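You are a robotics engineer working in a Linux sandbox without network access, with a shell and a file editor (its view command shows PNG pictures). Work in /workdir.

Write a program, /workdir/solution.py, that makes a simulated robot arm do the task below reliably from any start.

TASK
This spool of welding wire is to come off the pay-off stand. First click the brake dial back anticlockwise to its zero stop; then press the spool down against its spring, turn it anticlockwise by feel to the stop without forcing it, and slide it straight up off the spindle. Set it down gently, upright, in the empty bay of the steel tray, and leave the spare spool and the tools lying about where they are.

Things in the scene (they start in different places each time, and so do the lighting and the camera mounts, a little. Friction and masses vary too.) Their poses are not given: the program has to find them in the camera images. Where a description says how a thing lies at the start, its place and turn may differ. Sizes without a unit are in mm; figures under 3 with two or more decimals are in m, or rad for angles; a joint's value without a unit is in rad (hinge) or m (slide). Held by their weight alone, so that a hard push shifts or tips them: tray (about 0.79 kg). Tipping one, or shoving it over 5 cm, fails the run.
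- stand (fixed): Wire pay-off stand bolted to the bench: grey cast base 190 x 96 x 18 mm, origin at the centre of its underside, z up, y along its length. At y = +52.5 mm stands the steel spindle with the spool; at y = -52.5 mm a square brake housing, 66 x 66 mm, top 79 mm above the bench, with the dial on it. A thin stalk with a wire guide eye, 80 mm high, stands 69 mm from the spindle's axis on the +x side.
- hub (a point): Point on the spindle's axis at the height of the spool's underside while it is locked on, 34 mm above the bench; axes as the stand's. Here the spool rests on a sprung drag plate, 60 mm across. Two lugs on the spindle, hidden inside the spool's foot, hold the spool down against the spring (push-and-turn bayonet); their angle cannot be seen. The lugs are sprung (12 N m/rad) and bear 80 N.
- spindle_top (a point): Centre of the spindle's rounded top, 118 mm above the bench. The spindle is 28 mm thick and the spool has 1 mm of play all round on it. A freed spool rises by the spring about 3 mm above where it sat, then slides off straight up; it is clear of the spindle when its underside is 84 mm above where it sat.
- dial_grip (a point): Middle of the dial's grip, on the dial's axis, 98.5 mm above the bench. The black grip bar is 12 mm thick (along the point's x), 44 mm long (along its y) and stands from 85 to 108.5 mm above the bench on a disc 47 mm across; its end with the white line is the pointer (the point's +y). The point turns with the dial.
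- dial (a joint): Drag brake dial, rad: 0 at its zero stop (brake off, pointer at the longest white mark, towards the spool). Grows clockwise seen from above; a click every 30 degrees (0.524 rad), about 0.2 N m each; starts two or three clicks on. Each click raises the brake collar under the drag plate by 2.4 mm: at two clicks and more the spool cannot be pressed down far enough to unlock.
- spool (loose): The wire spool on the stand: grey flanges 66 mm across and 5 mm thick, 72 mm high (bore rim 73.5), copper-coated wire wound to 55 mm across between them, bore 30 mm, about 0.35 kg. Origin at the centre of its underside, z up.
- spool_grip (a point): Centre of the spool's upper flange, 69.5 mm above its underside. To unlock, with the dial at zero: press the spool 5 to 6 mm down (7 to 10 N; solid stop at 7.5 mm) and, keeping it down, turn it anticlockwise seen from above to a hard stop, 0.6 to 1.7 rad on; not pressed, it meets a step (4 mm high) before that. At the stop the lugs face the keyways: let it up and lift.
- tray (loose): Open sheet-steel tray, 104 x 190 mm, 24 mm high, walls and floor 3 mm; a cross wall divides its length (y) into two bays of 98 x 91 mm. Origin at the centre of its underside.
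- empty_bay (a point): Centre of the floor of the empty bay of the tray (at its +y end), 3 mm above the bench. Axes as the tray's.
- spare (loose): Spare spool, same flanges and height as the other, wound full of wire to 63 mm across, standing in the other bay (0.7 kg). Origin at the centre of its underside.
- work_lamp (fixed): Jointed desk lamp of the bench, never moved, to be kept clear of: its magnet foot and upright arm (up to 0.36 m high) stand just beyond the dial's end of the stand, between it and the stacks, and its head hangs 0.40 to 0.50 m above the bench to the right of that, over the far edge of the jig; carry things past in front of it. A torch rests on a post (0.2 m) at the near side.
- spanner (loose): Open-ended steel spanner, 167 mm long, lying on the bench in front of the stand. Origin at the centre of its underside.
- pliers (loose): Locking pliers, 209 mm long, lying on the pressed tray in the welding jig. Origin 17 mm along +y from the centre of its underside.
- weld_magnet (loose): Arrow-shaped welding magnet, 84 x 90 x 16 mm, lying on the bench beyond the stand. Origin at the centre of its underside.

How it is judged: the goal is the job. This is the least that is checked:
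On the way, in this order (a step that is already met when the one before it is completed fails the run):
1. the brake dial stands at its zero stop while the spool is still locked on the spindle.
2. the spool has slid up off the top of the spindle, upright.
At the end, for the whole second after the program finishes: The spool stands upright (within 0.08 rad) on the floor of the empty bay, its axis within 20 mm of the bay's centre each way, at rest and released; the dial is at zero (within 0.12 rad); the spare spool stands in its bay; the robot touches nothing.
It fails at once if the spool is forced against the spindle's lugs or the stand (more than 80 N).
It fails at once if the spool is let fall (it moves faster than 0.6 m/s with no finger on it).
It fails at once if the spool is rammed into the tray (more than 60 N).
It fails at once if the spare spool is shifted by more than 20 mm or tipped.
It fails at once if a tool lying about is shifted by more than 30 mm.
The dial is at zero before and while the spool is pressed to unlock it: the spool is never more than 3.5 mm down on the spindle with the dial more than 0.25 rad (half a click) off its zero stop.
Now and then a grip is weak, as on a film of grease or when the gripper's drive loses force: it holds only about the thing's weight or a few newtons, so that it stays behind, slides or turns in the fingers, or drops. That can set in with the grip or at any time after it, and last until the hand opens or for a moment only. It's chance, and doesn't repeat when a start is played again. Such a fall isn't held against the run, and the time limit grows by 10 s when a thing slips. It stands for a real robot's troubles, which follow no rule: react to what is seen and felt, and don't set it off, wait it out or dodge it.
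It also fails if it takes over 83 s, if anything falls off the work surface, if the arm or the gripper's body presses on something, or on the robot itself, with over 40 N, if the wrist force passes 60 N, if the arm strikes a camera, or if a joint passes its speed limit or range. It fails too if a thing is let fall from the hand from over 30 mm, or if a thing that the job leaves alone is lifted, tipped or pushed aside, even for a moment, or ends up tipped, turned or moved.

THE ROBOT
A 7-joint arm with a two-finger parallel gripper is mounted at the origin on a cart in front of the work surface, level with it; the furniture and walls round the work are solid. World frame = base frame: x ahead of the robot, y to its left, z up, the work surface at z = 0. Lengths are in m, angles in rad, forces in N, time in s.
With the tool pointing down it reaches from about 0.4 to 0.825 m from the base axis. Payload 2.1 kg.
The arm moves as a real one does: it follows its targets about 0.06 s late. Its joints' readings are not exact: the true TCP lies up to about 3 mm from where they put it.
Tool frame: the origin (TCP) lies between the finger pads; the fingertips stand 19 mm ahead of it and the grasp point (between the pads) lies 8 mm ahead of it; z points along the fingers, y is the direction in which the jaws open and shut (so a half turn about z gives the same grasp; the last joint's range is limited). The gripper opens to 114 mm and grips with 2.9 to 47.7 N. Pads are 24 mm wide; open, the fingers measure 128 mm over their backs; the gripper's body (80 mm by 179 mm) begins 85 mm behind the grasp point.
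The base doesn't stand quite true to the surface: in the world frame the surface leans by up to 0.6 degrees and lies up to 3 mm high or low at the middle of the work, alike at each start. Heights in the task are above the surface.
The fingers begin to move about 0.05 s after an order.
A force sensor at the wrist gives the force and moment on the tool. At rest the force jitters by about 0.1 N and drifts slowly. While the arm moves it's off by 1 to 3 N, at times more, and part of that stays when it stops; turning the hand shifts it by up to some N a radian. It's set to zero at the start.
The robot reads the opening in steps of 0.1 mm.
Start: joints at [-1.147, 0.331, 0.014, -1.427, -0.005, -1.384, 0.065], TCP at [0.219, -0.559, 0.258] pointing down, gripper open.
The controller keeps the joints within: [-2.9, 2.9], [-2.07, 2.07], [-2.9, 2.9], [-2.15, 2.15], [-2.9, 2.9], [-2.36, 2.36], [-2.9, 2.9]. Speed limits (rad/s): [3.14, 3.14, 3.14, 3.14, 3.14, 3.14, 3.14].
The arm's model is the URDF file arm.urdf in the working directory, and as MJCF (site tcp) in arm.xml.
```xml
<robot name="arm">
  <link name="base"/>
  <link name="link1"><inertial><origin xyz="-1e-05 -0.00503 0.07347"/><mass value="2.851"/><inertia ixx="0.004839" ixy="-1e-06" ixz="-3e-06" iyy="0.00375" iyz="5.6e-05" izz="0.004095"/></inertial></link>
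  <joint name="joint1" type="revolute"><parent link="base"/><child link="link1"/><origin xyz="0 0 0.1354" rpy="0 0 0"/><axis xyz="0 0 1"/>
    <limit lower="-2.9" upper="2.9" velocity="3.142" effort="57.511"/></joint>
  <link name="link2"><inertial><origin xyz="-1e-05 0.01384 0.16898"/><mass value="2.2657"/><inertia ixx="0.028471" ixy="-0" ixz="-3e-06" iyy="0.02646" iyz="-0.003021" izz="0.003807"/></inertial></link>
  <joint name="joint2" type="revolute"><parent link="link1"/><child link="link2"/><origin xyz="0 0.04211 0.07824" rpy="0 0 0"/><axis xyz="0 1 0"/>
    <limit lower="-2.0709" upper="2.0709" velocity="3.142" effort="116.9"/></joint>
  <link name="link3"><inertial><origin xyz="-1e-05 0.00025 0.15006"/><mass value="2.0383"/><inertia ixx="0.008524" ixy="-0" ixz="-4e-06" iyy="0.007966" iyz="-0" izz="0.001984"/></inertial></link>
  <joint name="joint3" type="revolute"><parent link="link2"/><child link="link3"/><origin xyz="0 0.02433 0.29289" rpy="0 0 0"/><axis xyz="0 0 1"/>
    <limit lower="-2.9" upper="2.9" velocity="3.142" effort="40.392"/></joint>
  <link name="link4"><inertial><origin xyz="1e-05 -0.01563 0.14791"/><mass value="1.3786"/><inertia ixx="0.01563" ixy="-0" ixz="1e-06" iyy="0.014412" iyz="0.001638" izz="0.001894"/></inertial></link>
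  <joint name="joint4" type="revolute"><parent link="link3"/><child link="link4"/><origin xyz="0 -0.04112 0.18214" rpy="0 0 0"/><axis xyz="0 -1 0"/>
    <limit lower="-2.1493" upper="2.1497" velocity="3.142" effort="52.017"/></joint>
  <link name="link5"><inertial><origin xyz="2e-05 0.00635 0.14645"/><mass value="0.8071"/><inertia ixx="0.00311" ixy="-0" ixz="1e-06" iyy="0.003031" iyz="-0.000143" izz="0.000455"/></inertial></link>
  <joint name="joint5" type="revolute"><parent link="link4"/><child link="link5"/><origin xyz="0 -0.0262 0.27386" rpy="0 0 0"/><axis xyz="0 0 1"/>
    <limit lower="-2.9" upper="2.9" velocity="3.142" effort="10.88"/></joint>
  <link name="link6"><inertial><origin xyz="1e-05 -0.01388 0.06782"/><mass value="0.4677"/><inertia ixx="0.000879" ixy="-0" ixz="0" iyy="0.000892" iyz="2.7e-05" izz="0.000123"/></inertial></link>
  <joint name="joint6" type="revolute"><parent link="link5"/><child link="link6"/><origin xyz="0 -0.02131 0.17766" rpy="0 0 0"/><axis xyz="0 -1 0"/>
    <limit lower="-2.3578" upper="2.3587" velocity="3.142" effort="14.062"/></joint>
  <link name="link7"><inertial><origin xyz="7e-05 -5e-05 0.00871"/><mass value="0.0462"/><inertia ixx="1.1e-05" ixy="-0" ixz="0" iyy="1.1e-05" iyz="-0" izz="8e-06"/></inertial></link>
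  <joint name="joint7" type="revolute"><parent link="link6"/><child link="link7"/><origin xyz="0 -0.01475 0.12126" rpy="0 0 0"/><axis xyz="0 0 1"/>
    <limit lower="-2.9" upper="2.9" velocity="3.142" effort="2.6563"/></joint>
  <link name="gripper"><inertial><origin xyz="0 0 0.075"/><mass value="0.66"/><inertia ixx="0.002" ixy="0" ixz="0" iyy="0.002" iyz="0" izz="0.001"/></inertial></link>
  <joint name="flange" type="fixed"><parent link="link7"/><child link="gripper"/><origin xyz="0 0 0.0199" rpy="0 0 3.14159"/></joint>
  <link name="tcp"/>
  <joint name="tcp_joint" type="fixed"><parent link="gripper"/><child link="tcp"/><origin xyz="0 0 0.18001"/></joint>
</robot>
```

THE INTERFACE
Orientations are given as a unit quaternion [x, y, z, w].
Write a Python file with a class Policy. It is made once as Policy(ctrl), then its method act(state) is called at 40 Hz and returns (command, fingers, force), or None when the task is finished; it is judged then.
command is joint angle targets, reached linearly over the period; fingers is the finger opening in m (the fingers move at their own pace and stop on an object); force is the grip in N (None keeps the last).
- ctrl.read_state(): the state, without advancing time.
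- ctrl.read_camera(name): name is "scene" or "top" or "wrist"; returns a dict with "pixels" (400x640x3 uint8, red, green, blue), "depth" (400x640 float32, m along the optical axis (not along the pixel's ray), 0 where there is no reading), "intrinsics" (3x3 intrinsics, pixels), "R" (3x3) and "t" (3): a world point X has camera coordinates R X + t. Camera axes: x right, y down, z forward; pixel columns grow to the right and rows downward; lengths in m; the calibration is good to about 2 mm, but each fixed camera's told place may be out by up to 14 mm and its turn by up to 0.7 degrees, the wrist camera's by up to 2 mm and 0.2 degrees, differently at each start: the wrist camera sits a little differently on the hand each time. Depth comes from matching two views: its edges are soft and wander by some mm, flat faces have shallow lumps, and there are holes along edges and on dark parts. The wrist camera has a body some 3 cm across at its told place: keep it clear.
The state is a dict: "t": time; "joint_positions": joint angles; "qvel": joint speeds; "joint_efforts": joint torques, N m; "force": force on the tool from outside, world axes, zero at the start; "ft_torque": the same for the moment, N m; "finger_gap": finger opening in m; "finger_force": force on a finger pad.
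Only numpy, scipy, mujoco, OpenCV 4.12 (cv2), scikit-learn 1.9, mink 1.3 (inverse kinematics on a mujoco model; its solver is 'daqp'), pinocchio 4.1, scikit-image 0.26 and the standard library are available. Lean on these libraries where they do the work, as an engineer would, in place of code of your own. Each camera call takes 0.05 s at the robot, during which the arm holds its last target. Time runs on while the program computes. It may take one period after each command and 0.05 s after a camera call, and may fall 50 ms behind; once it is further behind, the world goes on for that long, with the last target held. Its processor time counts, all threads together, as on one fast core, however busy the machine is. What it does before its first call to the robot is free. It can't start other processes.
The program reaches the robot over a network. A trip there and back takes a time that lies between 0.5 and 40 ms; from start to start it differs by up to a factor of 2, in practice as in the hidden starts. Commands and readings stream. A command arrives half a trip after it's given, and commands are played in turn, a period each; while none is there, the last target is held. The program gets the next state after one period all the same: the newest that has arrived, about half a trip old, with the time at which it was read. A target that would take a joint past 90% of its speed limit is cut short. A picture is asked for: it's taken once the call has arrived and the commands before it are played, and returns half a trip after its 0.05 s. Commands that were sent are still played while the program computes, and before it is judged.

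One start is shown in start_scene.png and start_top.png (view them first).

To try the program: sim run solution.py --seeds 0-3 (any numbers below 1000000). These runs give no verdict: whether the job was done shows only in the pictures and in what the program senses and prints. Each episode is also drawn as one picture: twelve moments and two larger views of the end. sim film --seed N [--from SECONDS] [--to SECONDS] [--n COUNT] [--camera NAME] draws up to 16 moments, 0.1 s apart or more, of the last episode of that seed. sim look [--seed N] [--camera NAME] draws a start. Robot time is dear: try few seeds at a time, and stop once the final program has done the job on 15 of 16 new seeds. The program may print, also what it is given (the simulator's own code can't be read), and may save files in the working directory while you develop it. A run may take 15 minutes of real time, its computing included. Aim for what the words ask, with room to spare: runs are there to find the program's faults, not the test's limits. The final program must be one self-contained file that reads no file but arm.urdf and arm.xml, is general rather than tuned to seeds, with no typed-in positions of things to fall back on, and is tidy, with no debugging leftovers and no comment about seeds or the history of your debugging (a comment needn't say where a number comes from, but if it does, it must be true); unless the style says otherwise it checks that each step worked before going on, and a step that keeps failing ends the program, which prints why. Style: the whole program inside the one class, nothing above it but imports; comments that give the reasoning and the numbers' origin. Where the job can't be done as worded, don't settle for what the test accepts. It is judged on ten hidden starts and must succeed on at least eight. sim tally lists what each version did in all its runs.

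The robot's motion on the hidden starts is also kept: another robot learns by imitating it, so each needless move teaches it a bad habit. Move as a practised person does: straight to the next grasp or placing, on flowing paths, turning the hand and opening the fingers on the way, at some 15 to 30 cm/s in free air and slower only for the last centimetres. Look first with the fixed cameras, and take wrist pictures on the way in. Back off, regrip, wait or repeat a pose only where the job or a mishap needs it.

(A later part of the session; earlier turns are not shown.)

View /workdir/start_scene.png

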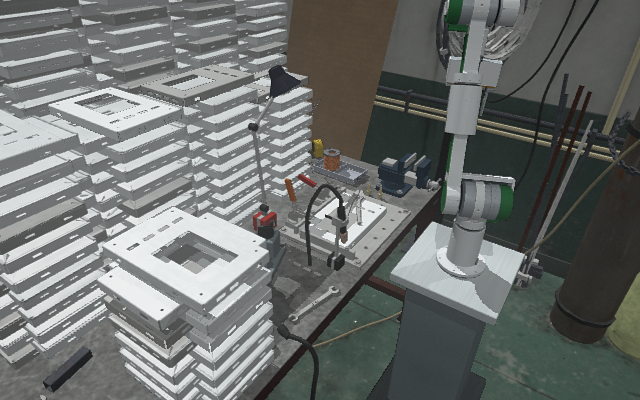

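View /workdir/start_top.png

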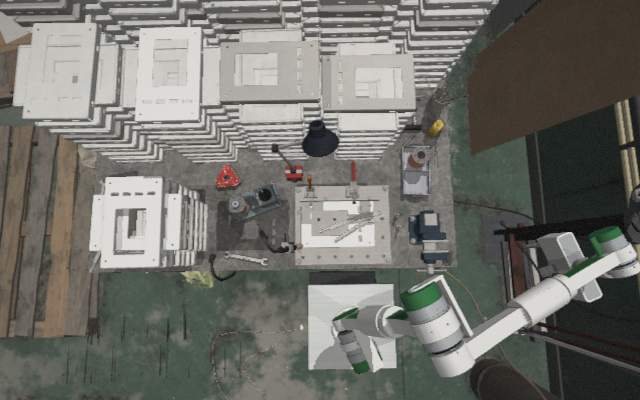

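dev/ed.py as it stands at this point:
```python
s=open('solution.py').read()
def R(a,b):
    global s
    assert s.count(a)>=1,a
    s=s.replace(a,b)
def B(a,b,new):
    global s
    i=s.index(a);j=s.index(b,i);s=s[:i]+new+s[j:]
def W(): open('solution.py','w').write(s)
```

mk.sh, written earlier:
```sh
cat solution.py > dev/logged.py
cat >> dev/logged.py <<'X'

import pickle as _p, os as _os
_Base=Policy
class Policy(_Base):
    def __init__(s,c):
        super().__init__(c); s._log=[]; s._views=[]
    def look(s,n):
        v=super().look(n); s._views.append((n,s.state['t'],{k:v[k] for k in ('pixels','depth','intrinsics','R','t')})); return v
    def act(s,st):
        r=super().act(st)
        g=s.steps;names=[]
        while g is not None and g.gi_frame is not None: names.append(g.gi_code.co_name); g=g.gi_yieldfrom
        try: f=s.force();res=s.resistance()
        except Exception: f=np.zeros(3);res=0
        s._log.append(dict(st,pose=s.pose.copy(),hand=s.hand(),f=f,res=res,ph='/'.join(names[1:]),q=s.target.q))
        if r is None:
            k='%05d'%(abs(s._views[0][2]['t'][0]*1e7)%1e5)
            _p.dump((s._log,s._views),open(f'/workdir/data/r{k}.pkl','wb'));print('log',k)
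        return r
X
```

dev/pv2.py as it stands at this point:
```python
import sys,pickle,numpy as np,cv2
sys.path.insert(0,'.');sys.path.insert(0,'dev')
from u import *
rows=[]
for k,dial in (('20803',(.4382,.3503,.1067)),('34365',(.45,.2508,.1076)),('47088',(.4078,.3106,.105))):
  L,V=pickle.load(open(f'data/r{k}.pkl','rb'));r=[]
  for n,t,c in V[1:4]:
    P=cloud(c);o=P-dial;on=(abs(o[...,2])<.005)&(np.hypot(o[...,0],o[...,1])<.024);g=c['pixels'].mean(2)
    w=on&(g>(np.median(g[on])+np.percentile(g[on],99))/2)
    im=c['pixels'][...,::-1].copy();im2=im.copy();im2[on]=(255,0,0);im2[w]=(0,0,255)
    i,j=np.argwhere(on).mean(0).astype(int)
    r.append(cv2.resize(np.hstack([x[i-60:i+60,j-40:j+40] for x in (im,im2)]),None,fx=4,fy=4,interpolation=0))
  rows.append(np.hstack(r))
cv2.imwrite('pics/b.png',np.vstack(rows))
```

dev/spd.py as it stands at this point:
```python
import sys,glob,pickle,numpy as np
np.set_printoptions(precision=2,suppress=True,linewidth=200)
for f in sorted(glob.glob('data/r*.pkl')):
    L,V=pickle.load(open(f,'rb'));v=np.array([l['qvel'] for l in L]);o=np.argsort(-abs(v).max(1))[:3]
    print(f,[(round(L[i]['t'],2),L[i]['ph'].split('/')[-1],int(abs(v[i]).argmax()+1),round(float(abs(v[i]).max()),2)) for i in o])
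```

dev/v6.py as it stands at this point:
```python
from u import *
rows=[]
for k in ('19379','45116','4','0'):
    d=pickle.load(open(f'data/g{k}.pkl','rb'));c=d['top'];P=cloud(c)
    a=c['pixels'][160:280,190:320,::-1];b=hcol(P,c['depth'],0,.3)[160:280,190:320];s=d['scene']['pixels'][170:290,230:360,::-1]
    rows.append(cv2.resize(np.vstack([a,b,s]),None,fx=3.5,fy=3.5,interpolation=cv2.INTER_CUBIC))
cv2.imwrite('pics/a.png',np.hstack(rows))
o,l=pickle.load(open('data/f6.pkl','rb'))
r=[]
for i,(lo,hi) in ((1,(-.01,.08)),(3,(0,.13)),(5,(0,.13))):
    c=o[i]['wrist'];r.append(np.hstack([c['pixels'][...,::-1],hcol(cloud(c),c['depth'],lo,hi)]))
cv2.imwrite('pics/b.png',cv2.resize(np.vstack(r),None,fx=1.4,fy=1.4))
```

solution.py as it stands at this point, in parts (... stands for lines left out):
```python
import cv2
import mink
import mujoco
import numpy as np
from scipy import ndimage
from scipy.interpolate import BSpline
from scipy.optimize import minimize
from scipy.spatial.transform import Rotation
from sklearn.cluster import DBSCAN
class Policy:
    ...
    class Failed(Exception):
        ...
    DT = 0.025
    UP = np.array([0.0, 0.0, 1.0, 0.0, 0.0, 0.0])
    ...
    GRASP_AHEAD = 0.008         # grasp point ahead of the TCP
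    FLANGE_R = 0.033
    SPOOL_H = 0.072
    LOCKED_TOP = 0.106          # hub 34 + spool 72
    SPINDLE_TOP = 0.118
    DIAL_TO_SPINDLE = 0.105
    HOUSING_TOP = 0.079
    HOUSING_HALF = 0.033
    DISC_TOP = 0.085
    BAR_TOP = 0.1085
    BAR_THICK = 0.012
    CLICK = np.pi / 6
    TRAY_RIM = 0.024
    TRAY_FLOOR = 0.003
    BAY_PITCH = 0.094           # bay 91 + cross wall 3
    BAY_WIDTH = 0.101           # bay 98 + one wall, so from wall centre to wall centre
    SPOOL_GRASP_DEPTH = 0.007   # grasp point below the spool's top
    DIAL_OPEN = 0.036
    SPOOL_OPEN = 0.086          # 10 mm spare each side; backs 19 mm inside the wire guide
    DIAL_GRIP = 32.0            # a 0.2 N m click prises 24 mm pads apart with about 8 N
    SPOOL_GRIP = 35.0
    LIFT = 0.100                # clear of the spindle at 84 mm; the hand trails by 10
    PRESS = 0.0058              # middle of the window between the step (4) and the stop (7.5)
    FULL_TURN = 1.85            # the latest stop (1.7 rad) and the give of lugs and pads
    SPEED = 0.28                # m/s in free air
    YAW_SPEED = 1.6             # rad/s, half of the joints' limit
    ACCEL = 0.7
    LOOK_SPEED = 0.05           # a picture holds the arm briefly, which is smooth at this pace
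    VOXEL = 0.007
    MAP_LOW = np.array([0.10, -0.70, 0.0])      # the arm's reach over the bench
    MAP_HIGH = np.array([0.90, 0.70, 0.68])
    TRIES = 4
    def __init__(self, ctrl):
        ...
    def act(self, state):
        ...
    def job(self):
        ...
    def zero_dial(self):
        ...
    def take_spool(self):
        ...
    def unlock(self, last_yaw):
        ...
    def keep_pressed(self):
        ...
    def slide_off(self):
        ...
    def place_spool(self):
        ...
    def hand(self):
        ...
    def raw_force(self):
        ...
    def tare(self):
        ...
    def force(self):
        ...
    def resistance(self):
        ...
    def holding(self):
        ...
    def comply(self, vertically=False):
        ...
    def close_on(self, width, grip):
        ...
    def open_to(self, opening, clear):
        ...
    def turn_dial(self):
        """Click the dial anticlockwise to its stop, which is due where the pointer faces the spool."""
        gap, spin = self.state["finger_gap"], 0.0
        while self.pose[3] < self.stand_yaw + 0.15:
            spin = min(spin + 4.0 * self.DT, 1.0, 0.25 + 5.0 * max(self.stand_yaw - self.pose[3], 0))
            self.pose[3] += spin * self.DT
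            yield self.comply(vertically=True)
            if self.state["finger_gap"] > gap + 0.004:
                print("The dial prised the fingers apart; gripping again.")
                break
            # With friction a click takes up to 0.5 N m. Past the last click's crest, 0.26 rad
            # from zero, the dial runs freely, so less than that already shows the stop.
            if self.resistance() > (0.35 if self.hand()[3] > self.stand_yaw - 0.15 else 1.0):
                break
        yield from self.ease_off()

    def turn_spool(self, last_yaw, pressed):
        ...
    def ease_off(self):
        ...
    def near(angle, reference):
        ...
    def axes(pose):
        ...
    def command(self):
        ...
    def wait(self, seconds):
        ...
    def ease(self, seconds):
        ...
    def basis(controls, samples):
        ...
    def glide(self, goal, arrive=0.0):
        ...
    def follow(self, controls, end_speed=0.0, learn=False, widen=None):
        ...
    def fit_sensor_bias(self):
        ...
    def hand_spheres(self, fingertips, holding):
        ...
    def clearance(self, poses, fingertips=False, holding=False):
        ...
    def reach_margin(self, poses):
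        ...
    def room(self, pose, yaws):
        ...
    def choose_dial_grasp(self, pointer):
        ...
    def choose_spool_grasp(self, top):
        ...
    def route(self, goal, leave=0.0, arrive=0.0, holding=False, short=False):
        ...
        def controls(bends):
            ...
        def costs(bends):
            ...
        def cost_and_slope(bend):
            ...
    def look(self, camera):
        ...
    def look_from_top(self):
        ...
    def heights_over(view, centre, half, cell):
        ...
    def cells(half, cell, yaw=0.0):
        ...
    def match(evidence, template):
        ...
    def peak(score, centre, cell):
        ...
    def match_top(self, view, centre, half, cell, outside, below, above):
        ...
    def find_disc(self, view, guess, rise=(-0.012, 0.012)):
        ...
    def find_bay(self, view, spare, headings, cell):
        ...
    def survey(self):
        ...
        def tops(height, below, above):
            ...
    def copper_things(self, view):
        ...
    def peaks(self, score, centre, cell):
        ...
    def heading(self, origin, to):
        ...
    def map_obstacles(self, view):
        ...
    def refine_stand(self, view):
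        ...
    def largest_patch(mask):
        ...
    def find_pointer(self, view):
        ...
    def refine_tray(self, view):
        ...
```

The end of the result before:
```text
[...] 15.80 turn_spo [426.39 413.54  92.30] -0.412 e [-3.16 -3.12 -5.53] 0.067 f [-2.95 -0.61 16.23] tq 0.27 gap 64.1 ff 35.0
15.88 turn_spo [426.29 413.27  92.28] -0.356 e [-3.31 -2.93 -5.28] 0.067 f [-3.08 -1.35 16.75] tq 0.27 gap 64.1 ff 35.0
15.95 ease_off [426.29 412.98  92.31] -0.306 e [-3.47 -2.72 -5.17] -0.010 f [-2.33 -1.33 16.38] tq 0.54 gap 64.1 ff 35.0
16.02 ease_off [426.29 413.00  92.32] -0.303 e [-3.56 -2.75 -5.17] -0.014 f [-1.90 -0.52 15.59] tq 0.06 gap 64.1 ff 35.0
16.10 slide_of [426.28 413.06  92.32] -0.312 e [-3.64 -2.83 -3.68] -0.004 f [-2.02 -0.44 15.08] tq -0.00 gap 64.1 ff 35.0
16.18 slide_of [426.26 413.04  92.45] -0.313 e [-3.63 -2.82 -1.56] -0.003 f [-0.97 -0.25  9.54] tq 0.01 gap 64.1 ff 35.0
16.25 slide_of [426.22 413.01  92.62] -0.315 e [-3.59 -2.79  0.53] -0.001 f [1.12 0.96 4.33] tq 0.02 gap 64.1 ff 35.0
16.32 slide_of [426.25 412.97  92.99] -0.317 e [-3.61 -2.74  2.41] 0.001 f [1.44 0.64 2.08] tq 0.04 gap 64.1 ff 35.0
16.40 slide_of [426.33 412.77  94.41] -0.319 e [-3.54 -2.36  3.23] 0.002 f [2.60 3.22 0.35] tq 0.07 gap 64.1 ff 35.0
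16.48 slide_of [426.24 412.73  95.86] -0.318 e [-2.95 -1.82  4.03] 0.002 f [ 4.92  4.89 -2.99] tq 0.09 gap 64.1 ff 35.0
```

```bash
cd /workdir; python - <<'E'
import pickle,numpy as np
np.set_printoptions(precision=2,suppress=True,linewidth=200)
for k in ('05850','34365','47088'):
    L,V=pickle.load(open(f'data/r{k}.pkl','rb'));S=[l for l in L if 'turn_dial' in l['ph']]
    print(np.array([l['qvel'][6] for l in S]));print(np.array([l['res'] for l in S]))
E
cat > dev/dialtest.sh <<'E'
sh dev/mk.sh; sed -e "s/DIAL_GRIP = [0-9.]*/DIAL_GRIP = $1/; s/4.0 \* self.DT, 1.0,/4.0 * self.DT, $2,/; /^        yield from self.take_spool()/d; /^        yield from self.place_spool()/d" dev/logged.py > dev/dial.py
for s in $3; do sim run dev/dial.py --seeds $s-$s | grep -E 'seed.*:.*(ran|stop)|peaks|stop|prised|log' | paste -sd' ' | sed 's/(forces.*limit)//'; done
E
sh dev/dialtest.sh 20 0.7 "6 9 13"
```

```text
[ 0.04  0.11 -0.02 -0.06 -0.01 -0.27 -0.36 -0.46 -0.37 -0.57 -0.69 -0.78 -0.81 -1.12  0.05 -0.97 -0.97 -0.94 -0.99 -0.96 -1.01 -1.31 -0.93 -0.96 -1.07 -1.04 -0.87 -0.76 -1.28 -1.1  -0.89 -0.93 -0.94
 -0.95 -1.98  0.46 -1.12 -1.13 -1.1  -1.08 -1.09 -1.11 -1.09 -1.51 -1.03 -1.26 -1.06 -1.05 -0.73 -1.14 -1.08 -1.09 -1.09 -1.09 -1.1  -1.1  -0.54 -1.25 -1.22 -1.23 -1.23 -1.21 -1.37 -1.44 -1.21 -1.11
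 -1.01 -1.03 -0.8  -0.59 -0.57 -0.35 -0.56 -0.43 -0.37 -0.31 -0.26 -0.24 -0.25 -0.04  0.33  0.18]
[-0.02 -0.05 -0.07 -0.06 -0.05  0.03  0.08  0.13  0.12  0.25  0.32  0.39  0.47  0.55  0.02  0.11  0.13  0.08  0.04  0.04  0.02  0.01  0.01 -0.08 -0.06 -0.09 -0.09  0.01  0.15  0.16  0.26  0.39  0.51
  0.6   0.67  0.06  0.15  0.13  0.11  0.09  0.06  0.04  0.05  0.05  0.   -0.08 -0.11 -0.01  0.04  0.09  0.17  0.24  0.31  0.38  0.46  0.53 -0.08  0.12  0.12  0.07  0.06  0.04  0.03 -0.05 -0.04 -0.02
 -0.   -0.18 -0.04 -0.04  0.04  0.04  0.14  0.11  0.14  0.15  0.24  0.34  0.42  0.45  0.38  0.31]
[ 0.02 -0.03 -0.08 -0.14 -0.23 -0.3  -0.37 -0.45 -0.55 -0.65 -0.74 -1.02 -1.42 -1.05 -1.03 -1.03 -0.99 -1.05 -1.03 -1.09 -1.4  -0.89 -0.99 -0.96 -0.99 -0.92 -0.78 -1.26 -0.9  -0.9  -0.89 -0.9  -2.55
 -1.38 -0.81 -0.97 -1.   -1.02 -1.04 -1.01 -1.08 -1.43 -1.13 -0.95 -1.21 -0.89 -0.65 -0.77 -0.52 -0.3  -0.1  -0.28 -0.31 -0.25 -0.14 -0.14 -0.    0.17  0.12]
[ 0.08  0.1   0.11  0.14  0.18  0.23  0.28  0.36  0.44  0.52  0.62 -0.    0.22  0.15  0.12  0.09  0.06  0.02  0.02 -0.   -0.   -0.04 -0.06 -0.08 -0.12 -0.12 -0.    0.18  0.19  0.3   0.41  0.52  0.05
  0.39  0.19  0.11  0.08  0.05  0.05  0.02 -0.01 -0.01 -0.02 -0.04 -0.14 -0.33 -0.04 -0.07 -0.04 -0.01 -0.01  0.06  0.08  0.09  0.22  0.4   0.52  0.44  0.22]
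[ 0.01 -0.02  0.02 -0.06 -0.02 -0.04 -0.32 -0.29 -0.29 -0.87 -0.52 -0.46 -0.63 -0.63 -0.65 -0.54 -0.42 -0.78 -0.8  -0.64 -0.56 -0.57 -0.45 -0.39 -0.53 -1.   -0.79 -0.67 -0.8  -0.96 -0.74 -0.56 -0.6
 -0.54 -0.7  -0.66 -0.61 -0.48 -0.88 -0.63 -0.6  -0.58 -0.77 -0.94 -0.58 -0.73 -0.63 -0.61 -0.58 -0.61 -0.73 -0.86 -0.49 -0.83 -0.58 -0.49 -0.57 -0.55 -0.33 -0.27  0.08 -0.35 -0.26  0.04 -0.1   0.1 ]
[-0.08 -0.08  0.02  0.13  0.32  0.36  0.38  0.43 -0.03  0.25  0.2   0.02  0.06 -0.01 -0.04 -0.07  0.12  0.23  0.33  0.43  0.58  0.69  0.28  0.41  0.28  0.29  0.31  0.26  0.28  0.21  0.23  0.19  0.2
  0.17  0.13  0.12  0.14  0.22  0.37  0.4   0.44  0.5   0.62  0.44  0.32  0.35  0.37  0.29  0.36  0.37  0.38  0.32  0.27  0.29  0.21  0.19  0.08  0.05  0.11  0.16  0.22  0.28  0.35  0.21  0.25  0.22]
seed 6: ran (10.07 s, 0.66 s of it while the program computed)   peaks : {'wrist_N': 4.53, 'joint_speed': 0.64}     stop 8.5 0.018421959147576494 0.2070895401289492     log 05850
seed 9: ran (9.84 s, 0.61 s of it while the program computed)   peaks : {'wrist_N': 5.63, 'joint_speed': 0.77}     stop 8.275 0.03873718332629039 0.48502799077019726     log 14032
seed 13: ran (9.49 s, 0.58 s of it while the program computed)   peaks : {'wrist_N': 6.99, 'joint_speed': 0.95}     stop 7.9333 0.030991310949637807 0.5086654102909864     log 90360
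```

```bash
cd /workdir; cat > dev/dt.py <<'E'
import pickle,numpy as np,sys,glob,cv2
ims=[]
for f in (['data/r%s.pkl'%k for k in sys.argv[1:]] or sorted(glob.glob('data/r*.pkl'))):
    L,V=pickle.load(open(f,'rb'));S=[l for l in L if 'turn_dial' in l['ph']]
    im=np.full((330,600,3),255,np.uint8);y1=S[-1]['hand'][3]
    for v in (0,.5,1): cv2.line(im,(0,int(250-v*220)),(600,int(250-v*220)),(200,200,200))
    for c in range(4): cv2.line(im,(int(560-c*.5236*330),0),(int(560-c*.5236*330),330),(200,200,200))
    for fn,col in ((lambda l:l['res'],(0,0,255)),(lambda l:-l['qvel'][6]/3.14,(255,0,0)),(lambda l:l['f'][2]/20,(0,160,0)),(lambda l:(l['finger_gap']-S[0]['finger_gap'])*300,(0,0,0))):
        cv2.polylines(im,[np.int32([(560+(l['hand'][3]-y1)*330,250-fn(l)*220) for l in S])],False,col)
    cv2.putText(im,f[5:]+' %.2f %.2f ff%.0f'%(*S[0]['pose'][4:],S[0]['finger_force']),(5,15),0,.5,(0,0,0));ims.append(im)
while len(ims)%3: ims.append(ims[0]*0)
cv2.imwrite('pics/a.png',np.vstack([np.hstack(ims[i:i+3]) for i in range(0,len(ims),3)]))
E
python dev/dt.py
```

View /workdir/pics/a.png

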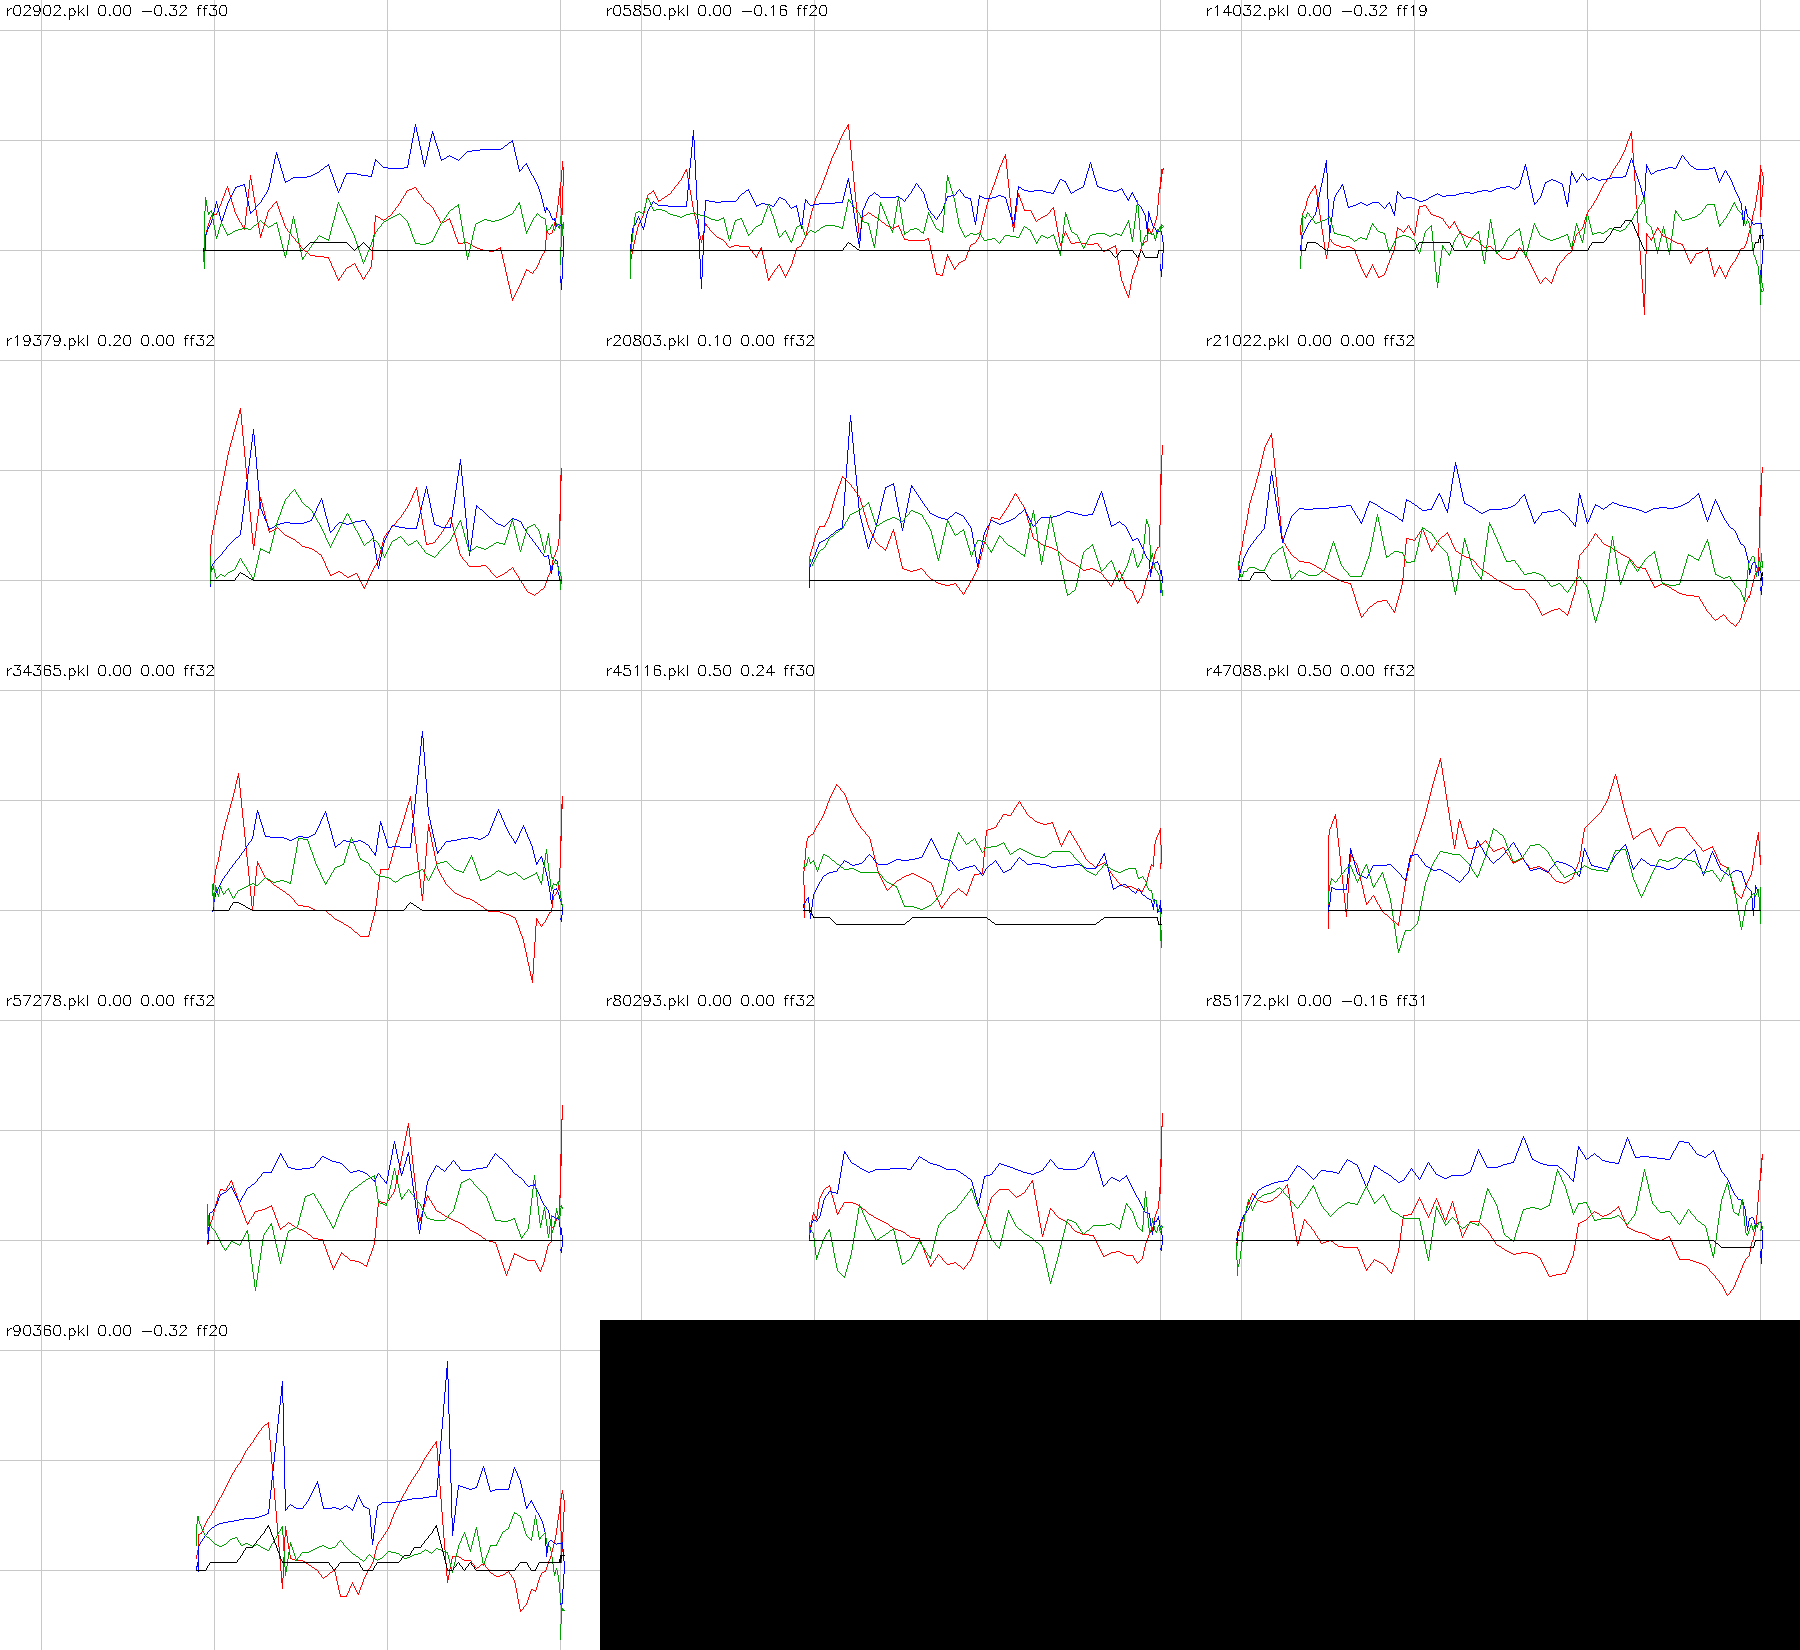

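```bash
cd /workdir; cat > dev/ed4.py <<'E'
from ed import *
R("            spin = min(spin + 4.0 * self.DT, 1.0, 0.25 + 5.0 * max(self.stand_yaw - self.pose[3], 0))\n",
"""            # A click that catches lets go with a snap, which kicks the light last joint:
            # ease through it, and slow down for the stop as well.
            spin = min(spin + 3.0 * self.DT, np.interp(self.resistance(), [0.15, 0.35], [0.75, 0.15]),
                       0.25 + 5.0 * max(self.stand_yaw - self.pose[3], 0))
""")
W()
E
python dev/ed4.py; sh dev/dialtest.sh 32 0.7 "6 9 13 3 11 8"; python dev/dt.py 05850 14032 90360 34365 19379 21022
```

View /workdir/pics/a.png

```text
seed 6: ran (10.52 s, 0.63 s of it while the program computed)   peaks : {'wrist_N': 4.51, 'joint_speed': 0.48}     stop 8.95 0.01392613407615162 0.2435518357041282     log 05850
seed 9: ran (9.73 s, 0.38 s of it while the program computed)   peaks : {'wrist_N': 5.42, 'joint_speed': 0.53}     stop 8.1667 0.02137561884965411 0.4970759481194399     log 14032
seed 13: ran (10.03 s, 0.5 s of it while the program computed)   peaks : {'wrist_N': 6.88, 'joint_speed': 0.64}     stop 8.475 0.020564682717421512 0.21164983942656967     log 90360
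seed 3: ran (9.61 s, 0.42 s of it while the program computed)   peaks : {'wrist_N': 6.64, 'joint_speed': 0.53}     stop 8.0167 -7.715416850739842e-05 0.21395127828805585     log 34365
seed 11: ran (10.0 s, 0.49 s of it while the program computed)   peaks : {'wrist_N': 6.85, 'joint_speed': 0.35}     stop 8.4083 -0.00010493050401372273 0.23768027552464804     log 19379
seed 8: ran (10.52 s, 0.57 s of it while the program computed)   peaks : {'wrist_N': 5.33, 'joint_speed': 0.64}     stop 8.9333 0.007645826765885211 0.21162234337876196     log 21022
```

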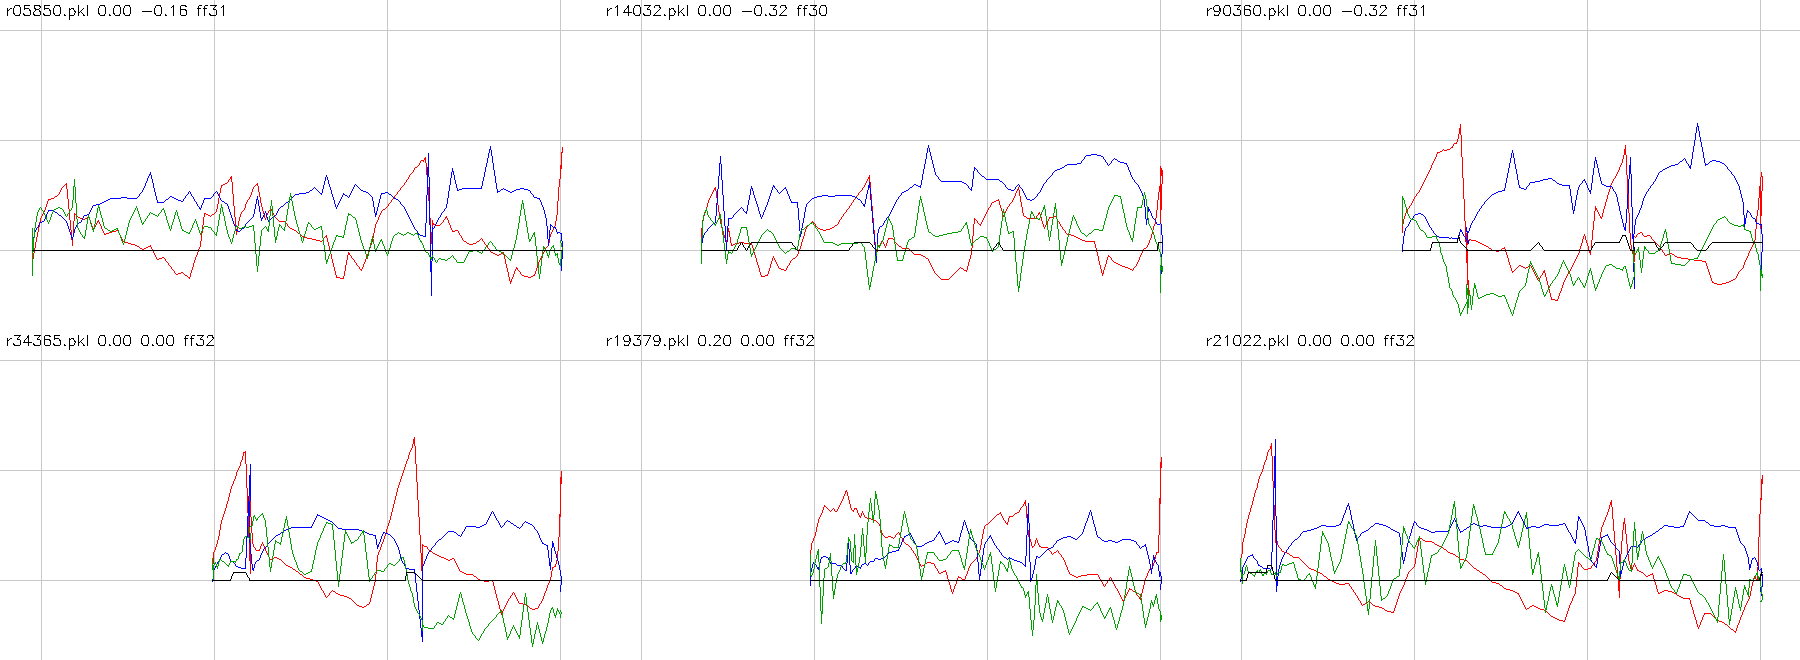

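```bash
cd /workdir; cat > dev/lev.py <<'E'
import sys,glob,pickle,numpy as np
sys.path.insert(0,'.')
from solution import Policy
np.set_printoptions(precision=3,suppress=True,linewidth=200)
for f in sorted(glob.glob('data/r*.pkl')):
    L,V=pickle.load(open(f,'rb'))
    I=[i for i,l in enumerate(L) if l['ph'].endswith('slide_off')]
    if not I: continue
    S=[L[i] for i in I[:28]];R=Policy.axes(S[0]['hand'])
    F=np.array([l['force'] for l in S]);T=np.array([l['ft_torque'] for l in S]);F-=F.mean(0);T-=T.mean(0)
    A=np.cross(R[:,2],F)
    print(f,S[0]['hand'][4].round(2),(A[:,:2]*T[:,:2]).sum()/(A[:,:2]**2).sum(), (A[:,2]@T[:,2])/(A[:,2]@A[:,2]))
    S=[l for l in L if l['ph'].endswith('close_on')][-14:]
    F=np.array([l['force'] for l in S]);T=np.array([l['ft_torque'] for l in S]);F-=F[0];T-=T[0]
    print('   close', [round(float(np.cross(R[:,2],a)@b/(np.cross(R[:,2],a)**2).sum()),3) for a,b,l in zip(F,T,S) if np.linalg.norm(a)>1.5 and l['finger_force']<5])
E
python dev/lev.py
```

```text
data/r02902.pkl -0.0 0.24540132497717754 -0.11862146265543441
   close []
data/r20803.pkl -0.3 0.2216035514673383 0.14329968813677868
   close [0.238, 0.251]
data/r45116.pkl -0.0 0.2260542988765782 -6.64288206919662
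   close [0.228]
data/r47088.pkl -0.1 0.19655014653356492 0.09424152179956653
   close [0.231, 0.244]
data/r57278.pkl -0.0 0.23863781171340787 -4.065072194986903
   close []
data/r80293.pkl -0.3 0.18386832422198107 0.1774705977539534
   close [0.23]
data/r85172.pkl -0.0 0.21826306188969732 16.900761621643948
   close []
```

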